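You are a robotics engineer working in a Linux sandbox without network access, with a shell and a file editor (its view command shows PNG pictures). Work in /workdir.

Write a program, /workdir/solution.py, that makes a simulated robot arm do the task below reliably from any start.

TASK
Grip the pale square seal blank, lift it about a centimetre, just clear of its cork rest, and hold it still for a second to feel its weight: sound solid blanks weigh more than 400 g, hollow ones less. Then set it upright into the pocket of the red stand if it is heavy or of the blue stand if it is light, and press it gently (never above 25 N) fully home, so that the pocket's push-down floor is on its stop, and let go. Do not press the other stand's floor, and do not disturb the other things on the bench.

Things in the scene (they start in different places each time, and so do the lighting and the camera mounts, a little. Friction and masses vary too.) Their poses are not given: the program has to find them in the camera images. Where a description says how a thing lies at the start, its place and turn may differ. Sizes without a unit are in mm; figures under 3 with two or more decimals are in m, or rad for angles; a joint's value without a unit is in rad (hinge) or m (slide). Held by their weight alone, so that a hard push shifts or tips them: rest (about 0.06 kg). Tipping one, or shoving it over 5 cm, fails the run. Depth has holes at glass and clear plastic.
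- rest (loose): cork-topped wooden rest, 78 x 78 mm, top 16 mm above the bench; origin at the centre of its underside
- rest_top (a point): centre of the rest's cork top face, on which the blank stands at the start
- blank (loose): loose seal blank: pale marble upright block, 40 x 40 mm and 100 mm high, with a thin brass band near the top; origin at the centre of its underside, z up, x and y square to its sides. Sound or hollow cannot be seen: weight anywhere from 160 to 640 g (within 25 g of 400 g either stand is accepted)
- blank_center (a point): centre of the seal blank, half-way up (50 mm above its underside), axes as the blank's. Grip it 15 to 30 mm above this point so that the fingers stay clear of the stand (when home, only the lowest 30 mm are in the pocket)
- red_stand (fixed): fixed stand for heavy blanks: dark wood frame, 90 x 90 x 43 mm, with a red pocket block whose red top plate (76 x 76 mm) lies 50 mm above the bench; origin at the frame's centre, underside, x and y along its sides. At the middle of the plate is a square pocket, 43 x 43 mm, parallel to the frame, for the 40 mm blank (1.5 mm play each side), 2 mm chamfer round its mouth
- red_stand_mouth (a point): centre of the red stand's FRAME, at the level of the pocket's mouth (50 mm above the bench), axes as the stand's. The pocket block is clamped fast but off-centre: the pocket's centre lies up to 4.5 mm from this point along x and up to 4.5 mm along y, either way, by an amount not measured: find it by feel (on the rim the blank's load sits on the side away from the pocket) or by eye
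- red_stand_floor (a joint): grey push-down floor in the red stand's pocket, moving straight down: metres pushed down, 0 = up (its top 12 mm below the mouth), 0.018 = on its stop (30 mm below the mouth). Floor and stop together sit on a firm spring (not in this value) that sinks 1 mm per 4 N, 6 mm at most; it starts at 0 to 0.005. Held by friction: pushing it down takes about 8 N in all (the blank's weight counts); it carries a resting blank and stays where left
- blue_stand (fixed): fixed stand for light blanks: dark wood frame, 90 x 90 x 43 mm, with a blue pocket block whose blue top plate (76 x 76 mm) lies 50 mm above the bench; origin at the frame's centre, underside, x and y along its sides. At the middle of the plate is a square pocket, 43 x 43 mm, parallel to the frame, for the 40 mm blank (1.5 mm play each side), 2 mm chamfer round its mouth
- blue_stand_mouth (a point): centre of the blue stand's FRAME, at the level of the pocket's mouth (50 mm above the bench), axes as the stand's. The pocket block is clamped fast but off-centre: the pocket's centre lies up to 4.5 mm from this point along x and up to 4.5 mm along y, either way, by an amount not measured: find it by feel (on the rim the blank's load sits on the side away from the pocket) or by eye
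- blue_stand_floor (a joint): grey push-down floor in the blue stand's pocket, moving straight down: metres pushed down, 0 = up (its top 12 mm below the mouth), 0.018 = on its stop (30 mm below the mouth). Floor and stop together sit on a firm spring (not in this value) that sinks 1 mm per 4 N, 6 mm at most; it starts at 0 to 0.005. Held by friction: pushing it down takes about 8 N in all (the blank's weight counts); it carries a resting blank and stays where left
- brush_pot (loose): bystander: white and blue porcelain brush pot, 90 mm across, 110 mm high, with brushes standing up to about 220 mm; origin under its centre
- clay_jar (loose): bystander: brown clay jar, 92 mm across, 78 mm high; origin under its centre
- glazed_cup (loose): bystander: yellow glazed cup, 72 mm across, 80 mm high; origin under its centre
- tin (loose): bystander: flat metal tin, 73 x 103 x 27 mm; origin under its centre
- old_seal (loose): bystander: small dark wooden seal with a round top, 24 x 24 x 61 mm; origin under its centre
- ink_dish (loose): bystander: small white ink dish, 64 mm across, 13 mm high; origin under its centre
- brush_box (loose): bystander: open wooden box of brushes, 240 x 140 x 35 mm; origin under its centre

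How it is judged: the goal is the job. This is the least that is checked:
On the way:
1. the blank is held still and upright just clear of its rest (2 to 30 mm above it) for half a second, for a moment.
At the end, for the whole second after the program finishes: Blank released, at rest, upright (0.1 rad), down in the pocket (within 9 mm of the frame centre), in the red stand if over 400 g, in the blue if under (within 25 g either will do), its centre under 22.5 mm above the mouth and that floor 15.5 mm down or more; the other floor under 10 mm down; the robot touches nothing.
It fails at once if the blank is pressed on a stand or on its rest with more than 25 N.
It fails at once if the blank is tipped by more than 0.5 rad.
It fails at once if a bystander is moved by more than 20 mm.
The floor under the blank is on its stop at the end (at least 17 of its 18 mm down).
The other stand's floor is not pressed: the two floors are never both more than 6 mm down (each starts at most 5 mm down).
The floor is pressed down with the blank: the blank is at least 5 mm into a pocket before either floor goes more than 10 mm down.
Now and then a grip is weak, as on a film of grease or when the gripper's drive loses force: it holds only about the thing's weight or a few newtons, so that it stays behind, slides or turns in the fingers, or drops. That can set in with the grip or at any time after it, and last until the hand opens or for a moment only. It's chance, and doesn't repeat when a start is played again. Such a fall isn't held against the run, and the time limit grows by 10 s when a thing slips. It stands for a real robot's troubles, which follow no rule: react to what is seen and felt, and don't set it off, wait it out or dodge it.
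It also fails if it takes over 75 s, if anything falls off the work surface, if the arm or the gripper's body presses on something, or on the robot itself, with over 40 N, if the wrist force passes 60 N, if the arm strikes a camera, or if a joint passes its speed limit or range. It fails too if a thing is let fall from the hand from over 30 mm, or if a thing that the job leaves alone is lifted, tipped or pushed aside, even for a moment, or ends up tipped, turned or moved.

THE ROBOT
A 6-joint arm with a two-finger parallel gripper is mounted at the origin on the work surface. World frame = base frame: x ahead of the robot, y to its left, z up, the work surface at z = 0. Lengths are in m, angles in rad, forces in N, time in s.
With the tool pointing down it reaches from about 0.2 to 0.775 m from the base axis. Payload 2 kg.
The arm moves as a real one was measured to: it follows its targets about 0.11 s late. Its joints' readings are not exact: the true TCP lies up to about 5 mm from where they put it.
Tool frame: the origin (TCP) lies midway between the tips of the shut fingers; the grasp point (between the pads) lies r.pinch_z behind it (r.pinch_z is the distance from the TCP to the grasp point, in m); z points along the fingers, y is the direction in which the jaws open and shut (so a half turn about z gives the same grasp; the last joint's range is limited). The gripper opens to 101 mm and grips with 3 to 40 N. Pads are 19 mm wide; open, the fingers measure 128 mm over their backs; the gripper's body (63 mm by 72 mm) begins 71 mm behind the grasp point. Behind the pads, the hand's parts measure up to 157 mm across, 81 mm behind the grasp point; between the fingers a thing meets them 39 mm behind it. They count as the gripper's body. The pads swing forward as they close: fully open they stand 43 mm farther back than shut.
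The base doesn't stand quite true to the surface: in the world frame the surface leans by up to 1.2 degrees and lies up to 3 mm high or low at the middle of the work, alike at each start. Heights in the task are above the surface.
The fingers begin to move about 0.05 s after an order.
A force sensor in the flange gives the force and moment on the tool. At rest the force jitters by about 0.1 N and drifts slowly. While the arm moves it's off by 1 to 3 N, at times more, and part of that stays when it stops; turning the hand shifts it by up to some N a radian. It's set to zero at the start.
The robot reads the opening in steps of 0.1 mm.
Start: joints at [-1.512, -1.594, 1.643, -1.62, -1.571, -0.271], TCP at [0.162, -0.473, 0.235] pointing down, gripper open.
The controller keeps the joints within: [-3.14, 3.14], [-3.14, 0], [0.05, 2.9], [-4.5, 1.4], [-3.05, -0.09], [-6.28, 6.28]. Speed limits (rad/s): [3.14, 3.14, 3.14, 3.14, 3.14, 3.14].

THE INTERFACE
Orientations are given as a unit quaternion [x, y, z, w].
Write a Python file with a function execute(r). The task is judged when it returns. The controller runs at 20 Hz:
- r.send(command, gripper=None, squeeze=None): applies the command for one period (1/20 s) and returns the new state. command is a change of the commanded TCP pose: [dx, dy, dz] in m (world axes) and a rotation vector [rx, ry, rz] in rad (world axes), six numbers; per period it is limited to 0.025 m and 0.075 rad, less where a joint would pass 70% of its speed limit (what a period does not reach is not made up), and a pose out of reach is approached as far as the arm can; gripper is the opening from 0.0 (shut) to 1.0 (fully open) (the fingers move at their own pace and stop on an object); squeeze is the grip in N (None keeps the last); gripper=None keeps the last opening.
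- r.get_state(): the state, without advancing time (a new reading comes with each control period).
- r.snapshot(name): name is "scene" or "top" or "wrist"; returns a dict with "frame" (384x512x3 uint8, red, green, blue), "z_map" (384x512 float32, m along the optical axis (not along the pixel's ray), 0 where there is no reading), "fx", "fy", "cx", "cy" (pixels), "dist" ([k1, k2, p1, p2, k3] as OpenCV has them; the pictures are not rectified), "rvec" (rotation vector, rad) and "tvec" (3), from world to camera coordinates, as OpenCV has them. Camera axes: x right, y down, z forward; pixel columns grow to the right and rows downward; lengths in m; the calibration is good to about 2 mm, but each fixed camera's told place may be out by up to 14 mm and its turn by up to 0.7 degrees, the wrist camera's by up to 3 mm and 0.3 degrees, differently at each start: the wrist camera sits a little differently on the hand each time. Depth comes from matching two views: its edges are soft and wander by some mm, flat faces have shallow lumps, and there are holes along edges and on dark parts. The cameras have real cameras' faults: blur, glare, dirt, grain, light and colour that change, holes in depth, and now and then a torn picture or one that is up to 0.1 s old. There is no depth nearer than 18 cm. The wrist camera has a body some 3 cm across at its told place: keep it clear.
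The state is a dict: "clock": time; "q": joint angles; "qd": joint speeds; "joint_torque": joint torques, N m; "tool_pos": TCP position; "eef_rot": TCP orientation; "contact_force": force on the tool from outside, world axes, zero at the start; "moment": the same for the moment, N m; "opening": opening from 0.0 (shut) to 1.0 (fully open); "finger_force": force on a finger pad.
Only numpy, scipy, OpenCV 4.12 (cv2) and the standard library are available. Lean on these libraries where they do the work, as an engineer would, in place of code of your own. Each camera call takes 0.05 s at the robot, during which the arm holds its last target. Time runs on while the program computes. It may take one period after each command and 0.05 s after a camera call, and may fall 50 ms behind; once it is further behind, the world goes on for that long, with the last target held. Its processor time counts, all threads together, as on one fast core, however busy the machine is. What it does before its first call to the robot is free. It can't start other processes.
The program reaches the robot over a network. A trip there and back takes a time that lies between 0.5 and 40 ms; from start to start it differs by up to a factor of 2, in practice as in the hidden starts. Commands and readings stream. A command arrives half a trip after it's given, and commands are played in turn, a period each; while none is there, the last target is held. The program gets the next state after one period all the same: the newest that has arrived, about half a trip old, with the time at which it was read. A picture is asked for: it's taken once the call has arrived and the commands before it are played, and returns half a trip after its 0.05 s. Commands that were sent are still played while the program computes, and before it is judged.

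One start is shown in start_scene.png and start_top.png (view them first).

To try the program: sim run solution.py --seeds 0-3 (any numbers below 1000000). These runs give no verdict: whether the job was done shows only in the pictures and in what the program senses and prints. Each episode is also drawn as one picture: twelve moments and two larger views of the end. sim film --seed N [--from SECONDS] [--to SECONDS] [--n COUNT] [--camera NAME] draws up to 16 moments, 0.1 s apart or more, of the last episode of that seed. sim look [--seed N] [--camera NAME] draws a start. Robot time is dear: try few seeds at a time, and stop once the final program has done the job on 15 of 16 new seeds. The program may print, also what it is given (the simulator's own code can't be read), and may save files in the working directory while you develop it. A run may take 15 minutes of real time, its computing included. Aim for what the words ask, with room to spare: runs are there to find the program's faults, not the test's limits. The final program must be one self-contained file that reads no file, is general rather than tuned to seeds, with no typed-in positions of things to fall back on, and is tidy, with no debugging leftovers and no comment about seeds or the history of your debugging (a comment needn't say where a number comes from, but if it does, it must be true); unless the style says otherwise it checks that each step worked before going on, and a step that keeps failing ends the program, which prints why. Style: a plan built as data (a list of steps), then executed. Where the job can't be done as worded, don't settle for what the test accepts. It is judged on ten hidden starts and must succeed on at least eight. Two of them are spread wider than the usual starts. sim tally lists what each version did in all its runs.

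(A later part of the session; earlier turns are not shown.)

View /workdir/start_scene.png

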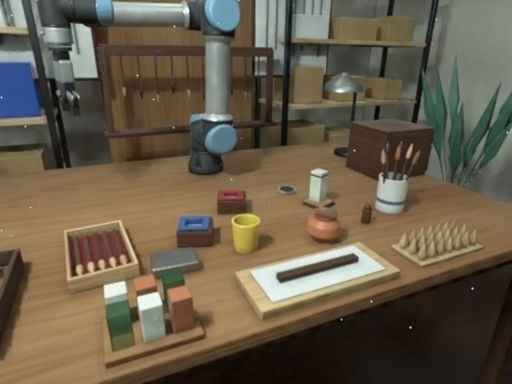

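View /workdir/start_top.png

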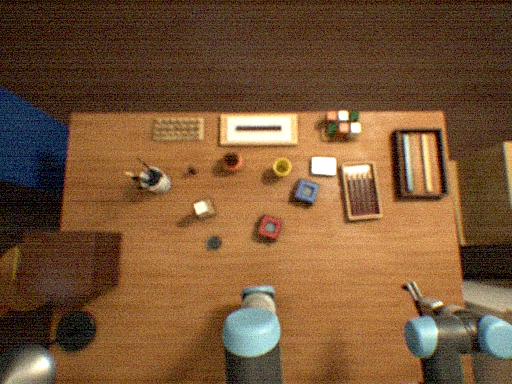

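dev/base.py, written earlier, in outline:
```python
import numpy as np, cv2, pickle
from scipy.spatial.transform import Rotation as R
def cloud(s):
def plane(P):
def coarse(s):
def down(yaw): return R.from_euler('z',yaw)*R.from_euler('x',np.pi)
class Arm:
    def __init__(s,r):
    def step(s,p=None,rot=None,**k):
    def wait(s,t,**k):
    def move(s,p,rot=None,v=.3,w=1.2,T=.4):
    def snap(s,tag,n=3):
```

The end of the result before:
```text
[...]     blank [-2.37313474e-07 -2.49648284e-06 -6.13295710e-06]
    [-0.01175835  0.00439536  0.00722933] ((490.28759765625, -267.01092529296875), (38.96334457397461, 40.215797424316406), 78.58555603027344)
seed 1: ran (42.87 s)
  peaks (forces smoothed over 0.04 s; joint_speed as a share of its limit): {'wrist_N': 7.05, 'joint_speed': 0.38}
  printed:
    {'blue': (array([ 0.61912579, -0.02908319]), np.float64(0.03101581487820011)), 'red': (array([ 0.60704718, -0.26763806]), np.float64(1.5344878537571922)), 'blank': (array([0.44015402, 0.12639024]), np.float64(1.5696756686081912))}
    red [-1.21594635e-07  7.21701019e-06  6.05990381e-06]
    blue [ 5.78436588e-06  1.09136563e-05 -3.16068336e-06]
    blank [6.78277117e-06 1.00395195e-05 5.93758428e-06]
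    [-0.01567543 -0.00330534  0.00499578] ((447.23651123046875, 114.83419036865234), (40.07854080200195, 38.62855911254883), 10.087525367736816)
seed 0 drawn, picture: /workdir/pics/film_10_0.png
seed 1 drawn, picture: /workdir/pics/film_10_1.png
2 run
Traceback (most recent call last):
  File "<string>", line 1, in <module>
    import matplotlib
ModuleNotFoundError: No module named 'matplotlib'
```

```bash
cd /workdir; cat > dev/plot.py <<'E'
import numpy as np,cv2
def plot(t,series,marks=(),W=1800,h=200,path='/workdir/pics/b.png'):
    img=np.full((h*len(series),W,3),255,np.uint8); X=lambda x:(60+(np.asarray(x)-t[0])/(t[-1]-t[0])*(W-70)).astype(int)
    for i,(n,Y) in enumerate(series):
        Y=np.asarray(Y,float).reshape(len(t),-1); lo,hi=Y.min(),Y.max()+1e-9
        for g in np.linspace(lo,hi,5):
            y=int(i*h+h-10-(g-lo)/(hi-lo)*(h-25)); cv2.line(img,(60,y),(W,y),(225,225,225)); cv2.putText(img,'%.3g'%g,(0,y),0,.4,(0,0,0))
        for k in range(Y.shape[1]):
            cv2.polylines(img,[np.c_[X(t),(i*h+h-10-(Y[:,k]-lo)/(hi-lo)*(h-25)).astype(int)].astype(np.int32)],False,[(0,0,220),(0,160,0),(220,0,0),(0,0,0),(0,160,200),(200,0,200)][k%6])
        cv2.putText(img,n,(70,i*h+28),0,.5,(0,0,0))
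    for j,(tm,n) in enumerate(marks):
        x=int(X(tm)); cv2.line(img,(x,0),(x,len(img)),(170,170,170)); cv2.putText(img,'%s %.1f'%(n,tm),(x,10+(j%3)*12),0,.38,(0,0,0))
    cv2.imwrite(path,img)
E
cd dev; cat > p1.py <<'E'
from base import *; from plot import plot
import sys
np.set_printoptions(precision=4,suppress=True,linewidth=160)
rows=[]
for k in range(2):
    o,log,snaps=pickle.load(open(f'../data/e1_{k}.pkl','rb'))
    g=lambda n:np.array([l[2][n] for l in log]); t=g('clock')
    marks=[(t[i],log[i][0]) for i in range(1,len(log)) if log[i][0]!=log[i-1][0]]
    plot(t,[('F',g('contact_force')),('Fz',g('contact_force')[:,2]),('M',g('moment')),('z',g('tool_pos')[:,2]),('open',g('opening')),('ff',g('finger_force'))],marks,h=150,path=f'../pics/b{k}.png')
    for i in range(20,len(log)+1):
        if i==len(log) or log[i][0]!=log[i-1][0]: print(log[i-1][0],g('contact_force')[i-10:i].mean(0),g('contact_force')[i-10:i].std(0),g('moment')[i-10:i].mean(0),g('joint_torque')[i-10:i].mean(0),g('opening')[i-1])
    for tag,st,x in snaps:
        s=x[0]; Rm=R.from_rotvec(s['rvec']); c=-Rm.inv().apply(s['tvec']); T=R.from_quat(st['eef_rot'])
        P=cloud(s)[s['z_map']>0]
        print(tag,T.inv().apply(c-st['tool_pos']),(T.inv()*Rm.inv()).as_rotvec(),plane(P))
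    rows+= [np.hstack([x[0]['frame'][...,::-1] for _,_,x in snaps[i:i+4]]) for i in (0,4)]
cv2.imwrite('../pics/a.png',np.vstack(rows)); cv2.imwrite('../pics/b.png',np.vstack([cv2.imread(f'../pics/b{k}.png') for k in range(2)]))
E
python3 p1.py
```

View /workdir/pics/a.png

View /workdir/pics/b.png

```text
gored [ 2.1236  6.5978 -0.4816] [0.5003 0.4875 0.7471] [0.032  0.0025 0.1218] [  0.2811 -40.8639 -24.0038  -2.3205   0.0311  -0.0035] 1.0
goblue [1.7172 7.2096 0.5697] [0.1722 0.1516 0.1252] [ 0.0271 -0.0032  0.125 ] [  0.1556 -34.3335 -22.3458  -2.4172   0.0463   0.0201] 1.0
goblank [2.8848 5.82   0.2894] [0.1147 0.151  0.1252] [ 0.0161 -0.0076  0.1086] [ -0.0082 -16.8211 -22.246   -2.4351   0.0157  -0.0118] 1.0
desc [2.0242 8.0079 0.5056] [0.1302 0.1626 0.1609] [ 0.0284 -0.0044  0.1372] [  0.0195 -19.4665 -20.2565  -2.4432   0.0053  -0.0223] 0.75
dryup [2.1725 8.469  0.0754] [0.0705 0.1634 0.1558] [0.0338 0.0039 0.1449] [  0.0091 -19.2296 -20.5188  -2.4115   0.0069  -0.0184] 0.75
drydown [2.3213 8.8398 0.8869] [0.1115 0.1367 0.1527] [ 0.0359 -0.0125  0.1489] [  0.0206 -19.4677 -20.242   -2.4278   0.0185  -0.0112] 0.75
dryup [ 2.0755  7.7612 -0.1482] [0.1277 0.1028 0.162 ] [0.0274 0.0051 0.1349] [ -0.0029 -19.2008 -20.5186  -2.4225   0.0013  -0.0001] 0.75
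drydown [ 2.2971  8.433  -0.2593] [0.0732 0.1175 0.1618] [0.0336 0.0061 0.1421] [  0.0082 -19.4886 -20.2236  -2.432   -0.0029  -0.0008] 0.75
close [0.9841 6.474  6.08  ] [0.0778 0.1543 0.0914] [-0.5732  0.2832  0.1644] [  0.7998 -16.9146 -17.968   -2.0179   0.6326   0.0107] 0.39166666666666666
lift [ 1.3115  8.2657 -6.0423] [0.0579 0.1442 0.1362] [0.0264 0.0309 0.14  ] [ -0.0009 -21.9733 -23.3007  -3.0785   0.0024  -0.0267] 0.3904761904761905
high [ 1.2035  7.7744 -6.5332] [0.0823 0.0991 0.1587] [0.0246 0.0369 0.1318] [ -0.0053 -20.268  -25.0536  -3.0719   0.0159   0.0059] 0.3904761904761905
low [ 2.3041  8.2243 -6.0831] [0.1145 0.1342 0.0742] [0.0258 0.0247 0.1422] [  0.0069 -21.9673 -23.3108  -3.0145   0.009   -0.0069] 0.3904761904761905
put [ 1.2976  8.4522 -3.3625] [0.122  0.1216 0.0961] [0.02   0.2838 0.1555] [ -0.0441 -21.4213 -22.6268  -3.1492   0.0436   0.0008] 0.3904761904761905
open [1.619  8.525  0.8352] [0.1093 0.0998 0.1536] [ 0.0292 -0.0129  0.1445] [ -0.0199 -19.458  -20.3004  -2.4019  -0.0026   0.0246] 0.75
red [ 0.095   0.0109 -0.1737] [-0.3359 -0.3361  1.5454] [-0.0087 -0.0153  0.0012]
red90 [ 0.095   0.0109 -0.1737] [-0.3359 -0.3361  1.5454] [-0.0124 -0.0059  0.0042]
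red-90 [ 0.095   0.0109 -0.1737] [-0.3359 -0.3361  1.5454] [-0.0103  0.001   0.0047]
redlow [ 0.0951  0.0109 -0.1737] [-0.3359 -0.3361  1.5454] [-0.0117 -0.026   0.0006]
blue [ 0.095   0.0109 -0.1737] [-0.3359 -0.3361  1.5454] [-0.0149 -0.0017  0.0061]
blank [ 0.095   0.0109 -0.1737] [-0.3359 -0.3361  1.5454] [-0.0157 -0.0033  0.005 ]
held [ 0.095   0.0109 -0.1737] [-0.336  -0.3361  1.5454] [-0.0157 -0.0034  0.0054]
heldhigh [ 0.095   0.0109 -0.1737] [-0.3359 -0.3361  1.5454] [-0.0157 -0.0034  0.0052]
gored [-10.9808  -6.0149  -0.7084] [0.3359 0.5354 1.2009] [-0.2297  0.3811  0.1059] [  0.0648 -35.2996 -23.7701  -2.3251   0.0072  -0.018 ] 1.0
goblue [ -9.6845 -11.6031  -0.1279] [0.1101 0.1257 0.1012] [-0.4078  0.338   0.1353] [  0.0194 -18.5227 -22.2558  -2.4229   0.0133  -0.0016] 1.0
goblank [-8.9379 -1.8638 -0.0486] [0.1234 0.1203 0.1138] [-0.0645  0.314   0.0624] [  0.2005 -28.6121 -22.2704  -2.4164   0.0235   0.0118] 1.0
desc [-8.8226 -3.4598 -0.0639] [0.1138 0.1142 0.1686] [-0.1203  0.3061  0.0588] [  0.2174 -29.8118 -20.5113  -2.4056  -0.0038   0.0008] 0.75
dryup [-8.7703 -2.8415 -1.0038] [0.0726 0.0759 0.162 ] [-0.106   0.3143  0.0632] [  0.2107 -29.5721 -20.7334  -2.4455   0.0326   0.0202] 0.75
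drydown [-8.2028 -2.4202 -0.3694] [0.1378 0.1513 0.1361] [-0.0843  0.2934  0.0578] [  0.2108 -29.8293 -20.5337  -2.4296  -0.0061   0.0006] 0.75
dryup [-8.2909 -1.7065 -0.6715] [0.0524 0.1374 0.1339] [-0.0694  0.2954  0.0623] [  0.2367 -29.576  -20.7238  -2.4175  -0.0074   0.0189] 0.75
drydown [-8.8539 -2.4371  0.9745] [0.1244 0.0898 0.1172] [-0.0812  0.3083  0.0616] [  0.2364 -29.7929 -20.5261  -2.4003   0.018   -0.0052] 0.75
close [-8.65   -3.0438  3.2507] [0.114  0.1145 0.1143] [-0.2469  0.3103  0.0596] [  0.4994 -28.6102 -19.4228  -2.0636   0.1523   0.0155] 0.3904761904761905
lift [-8.3598 -3.1093 -5.0769] [0.09   0.1305 0.0855] [-0.1128  0.3158  0.0547] [  0.2222 -32.1183 -22.8551  -2.8803   0.0255   0.0096] 0.3904761904761905
high [-8.4967 -3.3908 -5.0588] [0.1215 0.0887 0.0803] [-0.1186  0.3201  0.0562] [  0.237  -30.687  -24.2738  -2.8956   0.026    0.0153] 0.3904761904761905
low [-8.6957 -2.0758 -4.3653] [0.1265 0.1041 0.1007] [-0.0726  0.32    0.0654] [  0.2338 -32.1027 -22.8396  -2.9011   0.0446   0.0013] 0.3904761904761905
put [-8.9034 -2.4137 -4.4463] [0.1113 0.1389 0.1187] [-0.0828  0.3304  0.0613] [  0.2379 -32.2923 -22.6281  -2.8767   0.0237   0.0114] 0.3904761904761905
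open [-8.4952 -2.6411 -0.1037] [0.0986 0.1502 0.1115] [-0.0899  0.3036  0.0582] [  0.2488 -29.7995 -20.5506  -2.4276   0.0108   0.0019] 0.75
red [ 0.095   0.0109 -0.1737] [-0.3359 -0.3361  1.5454] [-0.0163 -0.0021  0.0068]
red90 [ 0.095   0.0109 -0.1737] [-0.3359 -0.3361  1.5454] [-0.0173 -0.0086  0.0089]
red-90 [ 0.0951  0.0109 -0.1737] [-0.336  -0.3361  1.5454] [-0.0099 -0.0035  0.0036]
redlow [ 0.095   0.0109 -0.1737] [-0.336  -0.3361  1.5454] [-0.0161 -0.0022  0.0068]
blue [ 0.095   0.0109 -0.1737] [-0.3359 -0.3361  1.5454] [-0.0182 -0.0024  0.0075]
blank [ 0.095   0.0109 -0.1737] [-0.3359 -0.3361  1.5454] [-0.0118  0.0044  0.0072]
held [ 0.095   0.0109 -0.1737] [-0.336  -0.3361  1.5454] [-0.0118  0.0043  0.0073]
heldhigh [ 0.095   0.0109 -0.1737] [-0.3359 -0.3361  1.5454] [-0.0118  0.0044  0.0073]
```

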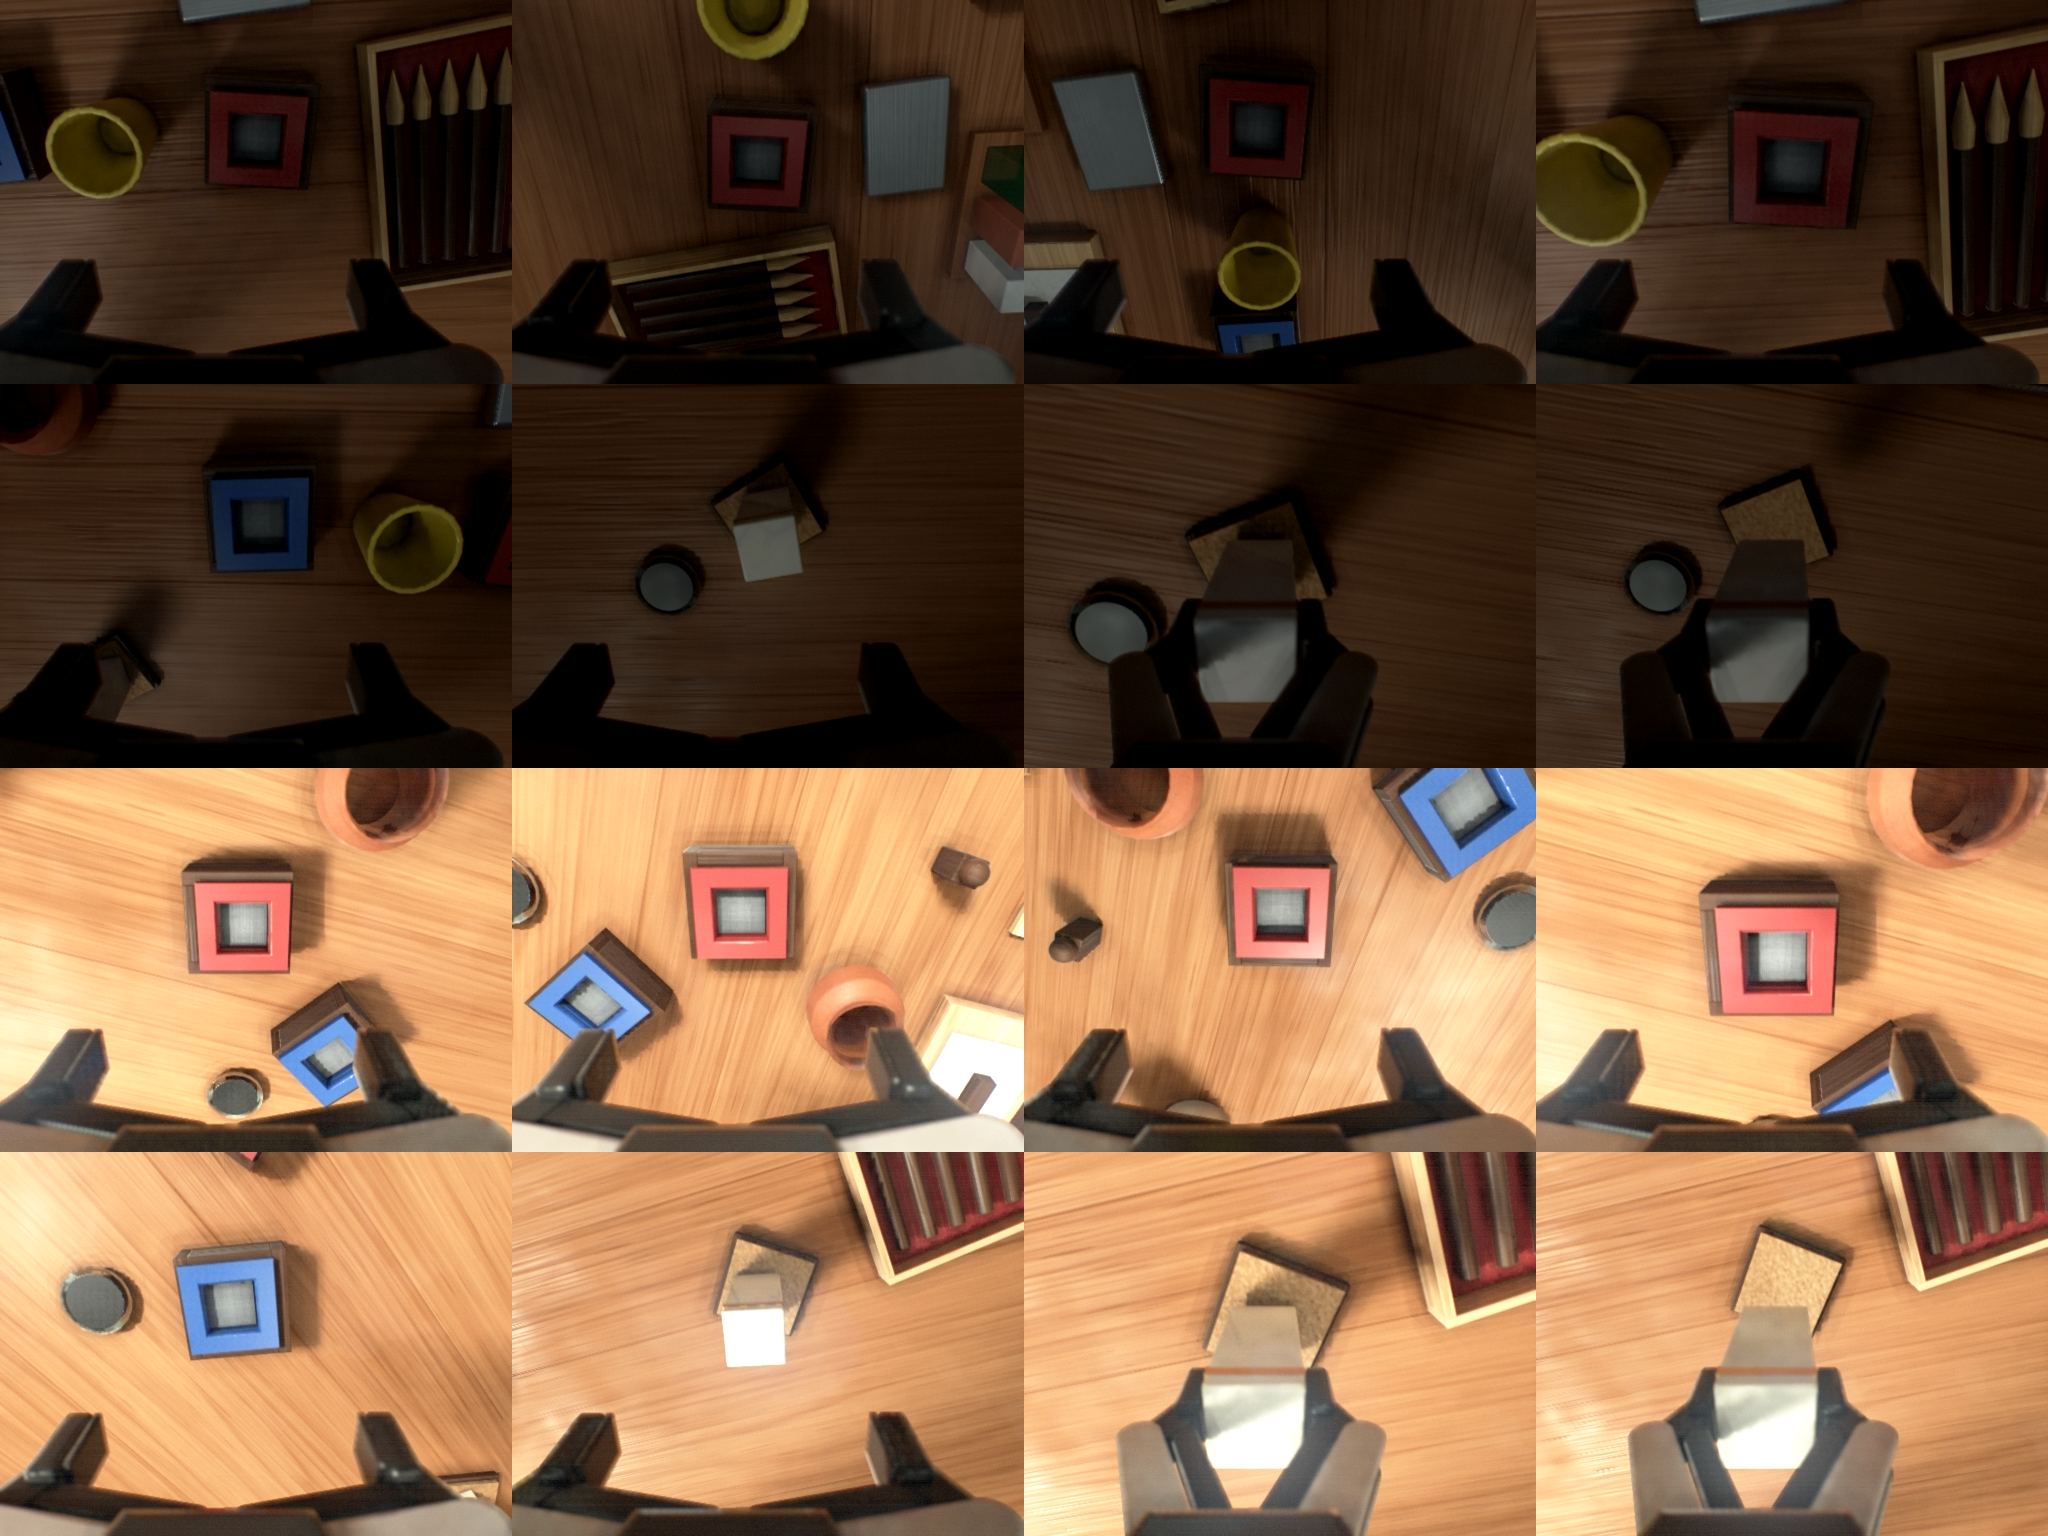

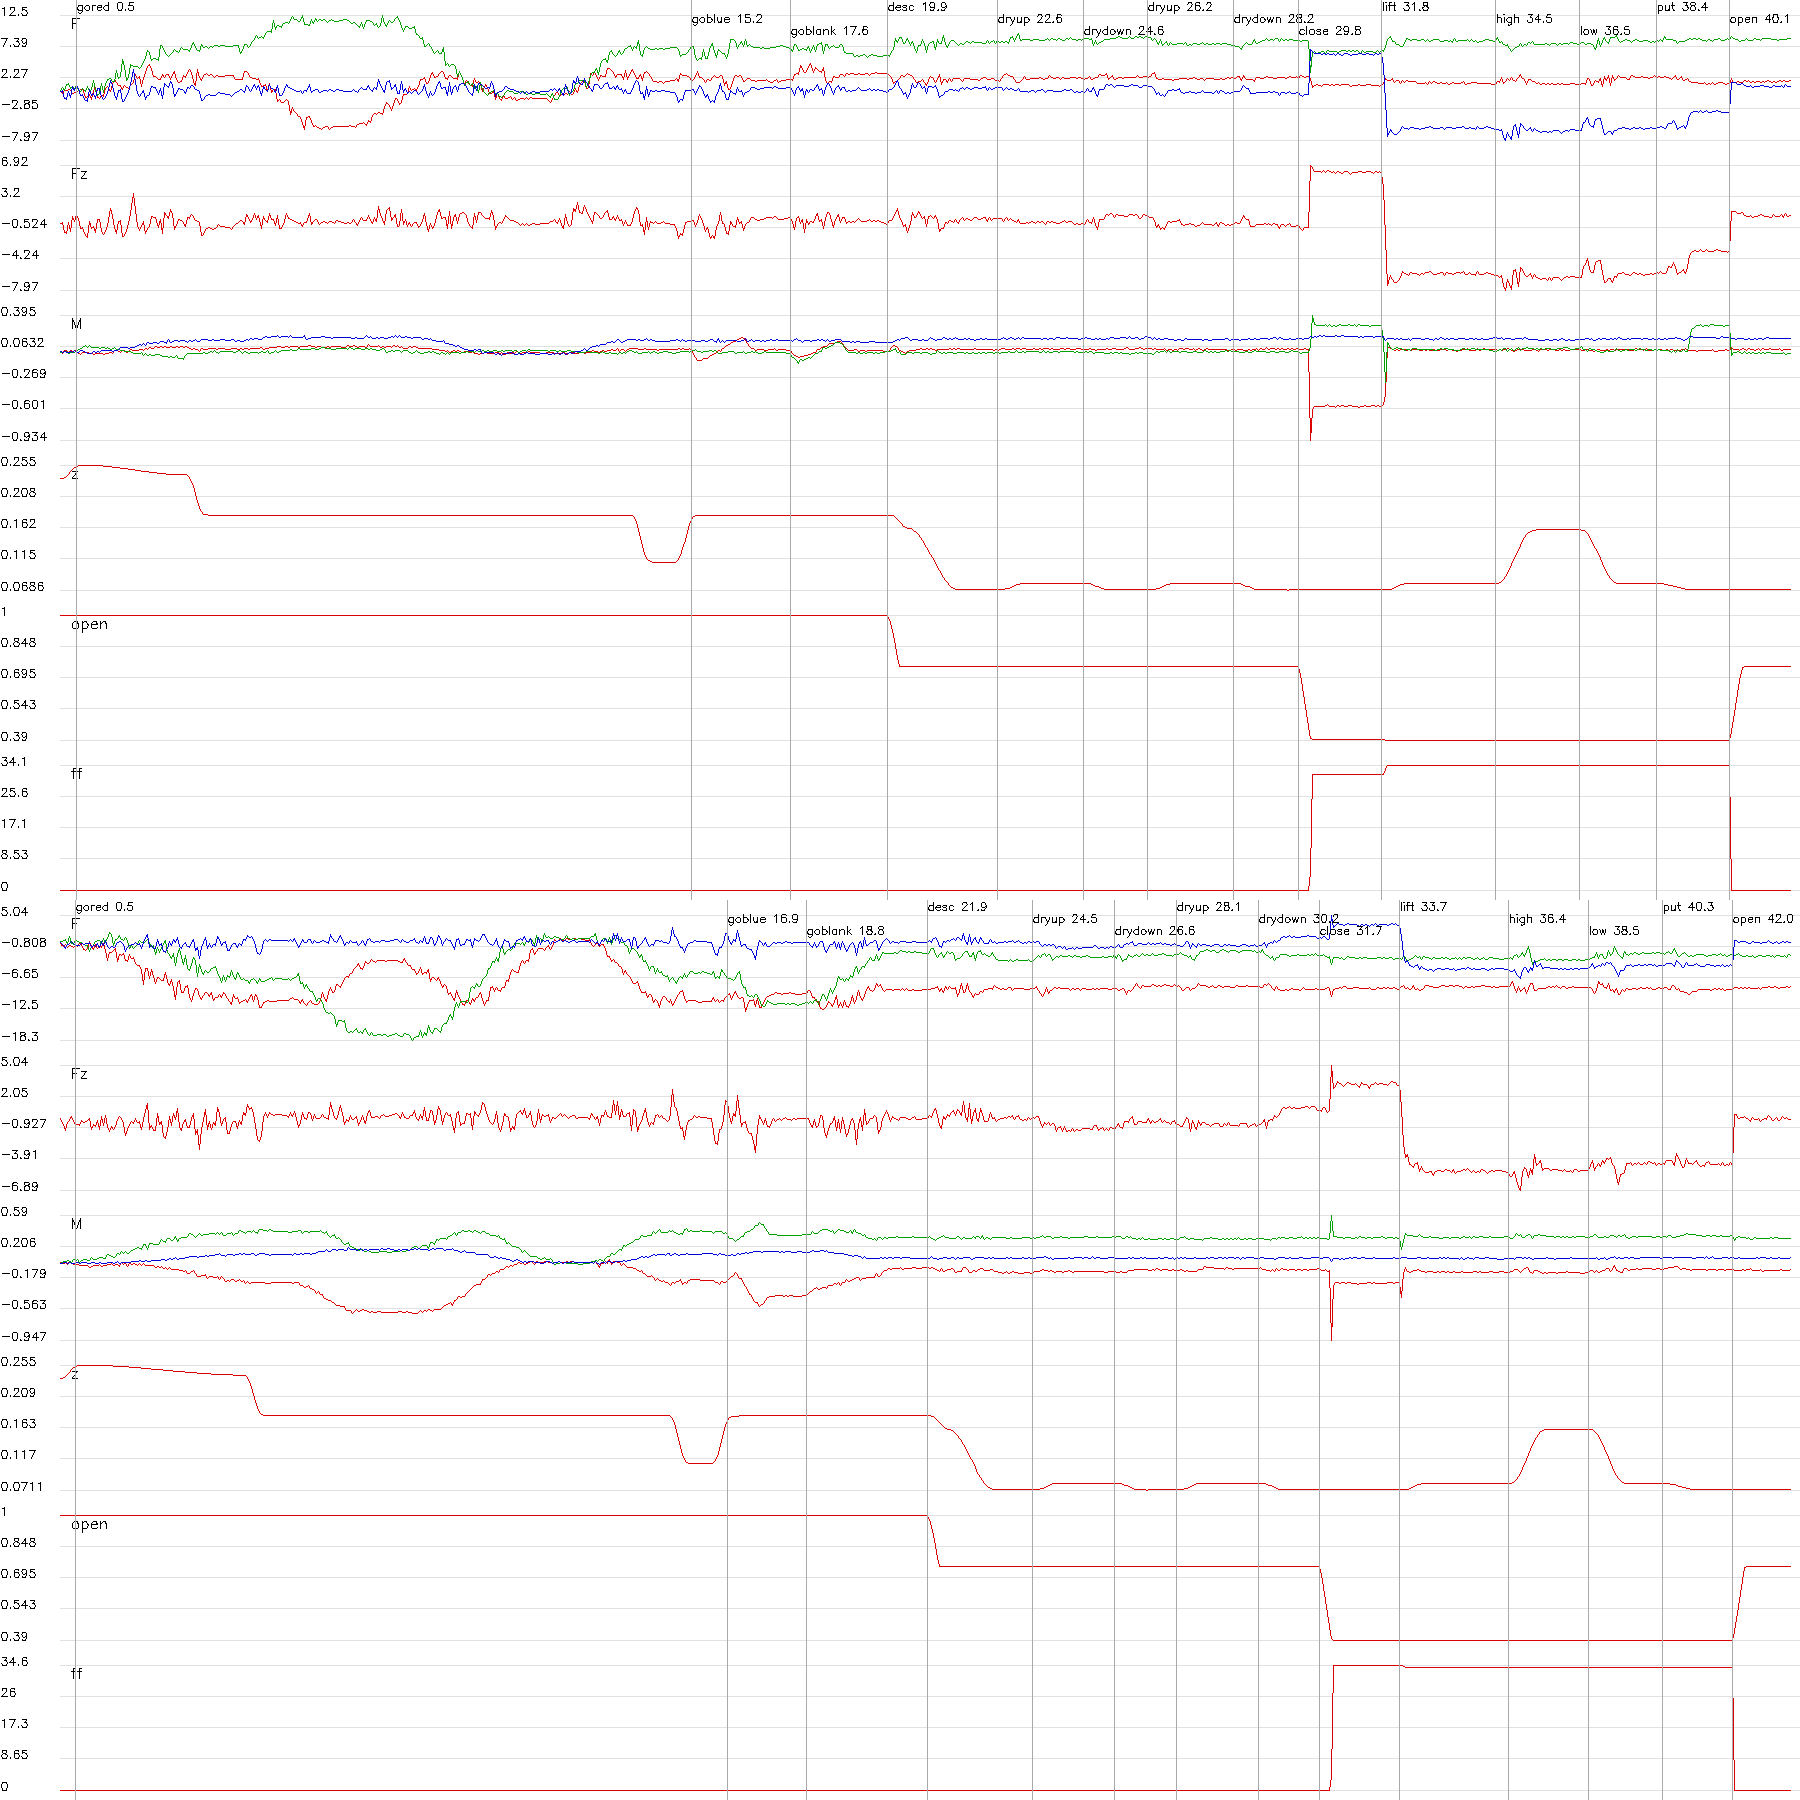

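```bash
cd /workdir/dev; cat > p2.py <<'E'
from base import *
np.set_printoptions(precision=4,suppress=True,linewidth=160)
def ortho(s,img,c,yaw,z,half=.06,res=.0003):
    g=np.arange(-half,half,res); X,Y=np.meshgrid(g,g); P=np.stack([X,Y,0*X],-1).reshape(-1,3); P=R.from_euler('z',yaw).apply(P)+[*c,z]
    Q=R.from_rotvec(s['rvec']).apply(P)+s['tvec']; u=(Q[:,0]/Q[:,2]*s['fx']+s['cx']).reshape(X.shape); v=(Q[:,1]/Q[:,2]*s['fy']+s['cy']).reshape(X.shape)
    return cv2.remap(img,u.astype('f4'),v.astype('f4'),cv2.INTER_LINEAR)
rows=[]
for k in range(2):
    o,log,snaps=pickle.load(open(f'../data/e1_{k}.pkl','rb')); A=[];B=[]
    for tag,st,x in snaps:
        s=x[0]; P=cloud(s); T=R.from_quat(st['eef_rot']); yaw=np.arctan2(*T.as_matrix()[[1,0],0]); f=np.mean([a['frame'] for a in x],0).astype('f4'); 
        if tag in('red','redlow','blue','blank'):
            c=plane(P[s['z_map']>0]); H=P[...,2]-P[...,:2]@c[:2]-c[2]; h0=.116 if tag=='blank' else .05
            m=(abs(H-h0)<.003)&(np.hypot(*(P[...,:2]-st['tool_pos'][:2]).T).T<.06); z=np.median(P[m,2]); print(tag,np.median(H[m])); cen=P[m,:2].mean(0)
            a=ortho(s,f,cen,yaw,z); A.append(np.clip(a/np.percentile(a,99)*255,0,255).astype('u1')[...,::-1])
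            B.append(cv2.applyColorMap(np.clip((ortho(s,H.astype('f4'),cen,yaw,z)-h0+.02)/.025*255,0,255).astype('u1'),cv2.COLORMAP_JET))
        if tag=='heldhigh':
            Q=T.inv().apply(P.reshape(-1,3)-st['tool_pos']).reshape(P.shape)
            a=f[130:330,130:330]; A.append(cv2.resize(np.clip(a/np.percentile(a,99)*255,0,255).astype('u1')[...,::-1],(400,400)))
            B.append(cv2.resize(cv2.applyColorMap(np.clip((Q[130:330,130:330,0]-.01)/.02*255,0,255).astype('u1'),cv2.COLORMAP_JET),(400,400)))
            for v in range(150,230,5): 
                m=(s['z_map'][v]>0)&(abs(Q[v,:,1])<.03)&(Q[v,:,2]<.075)
                if m.any(): print(v,np.median(Q[v][m],0),Q[v][m][:,1].min(),Q[v][m][:,1].max())
    rows+=[np.hstack(A),np.hstack(B)]
cv2.imwrite('../pics/a.png',np.vstack(rows))
E
python3 p2.py
```

View /workdir/pics/a.png

```text
red 0.0479498116418197
redlow 0.04789840221427384
blue 0.0499354737747986
blank 0.11596902128675024
155 [0.0121 0.0057 0.0709] 0.004413717029268964 0.00702216112097489
160 [ 0.0179 -0.003   0.0449] -0.023585443929584175 0.0179096393207926
165 [ 0.018  -0.0016  0.0359] -0.025761131316126677 0.018309190859461998
170 [0.0181 0.0016 0.0277] -0.02588360950720948 0.01710257154794631
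175 [ 0.0183 -0.0002  0.0197] -0.025207456733550765 0.018164194632519448
180 [ 0.0184 -0.0001  0.0126] -0.02312364936225319 0.01669349728310338
185 [ 0.0184 -0.0017  0.006 ] -0.027913373985278808 0.018586454729658156
190 [ 0.0184 -0.0036 -0.0003] -0.023351803395458105 0.018030747631544088
195 [ 0.0186 -0.004  -0.0065] -0.023533025704200468 0.015172001220068478
200 [ 0.0159 -0.0205 -0.0062] -0.027057945857985245 0.017438183787472153
205 [ 0.0087 -0.0251  0.003 ] -0.028020661360867893 -0.02213425140799968
210 [ 0.0094 -0.0251 -0.0038] -0.025092144166477766 -0.025092144166477766
215 [0.0011 0.024  0.0067] -0.0293156928625713 0.02976770484200229
220 [ 0.0087  0.0219 -0.0129] -0.029830497456869682 0.029638957478110142
225 [ 0.007   0.0246 -0.0147] 0.01979629713500067 0.029410717368172537
red 0.0497343698945233
redlow 0.04970522687375094
blue 0.049804546393756643
blank 0.1158174867637145
155 [ 0.0166 -0.0005  0.0578] -0.020701500785176144 0.01935396538156391
160 [0.0186 0.0002 0.0428] -0.02034491777657213 0.019241776714838055
165 [0.0189 0.0005 0.0336] -0.02048694951520236 0.01963038011171362
170 [0.0191 0.0006 0.0251] -0.02078297047313719 0.020086589737523995
175 [0.0191 0.0003 0.0176] -0.023517733025084368 0.020365391784134153
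180 [0.0192 0.0008 0.0106] -0.0259484869120418 0.020764660035319783
185 [0.0193 0.0008 0.0038] -0.022176216920739032 0.021284880462038653
190 [ 0.0194  0.0011 -0.0025] -0.01872364955941733 0.022488762853994586
195 [ 0.0195  0.0007 -0.0085] -0.023229896807285433 0.02163696631765611
200 [ 0.0143  0.0001 -0.0029] -0.020110361632384968 0.020250444570136288
205 [ 0.015   0.0203 -0.0099] -0.020053172524477133 0.022628336375222012
210 [ 0.0118 -0.0217 -0.0085] -0.021733023954444472 -0.021733023954444472
215 [ 0.0055  0.0223 -0.0017] 0.0223406266703837 0.0223406266703837
220 [ 0.009   0.0247 -0.0134] -0.02958381767719872 0.029995700631999255
```

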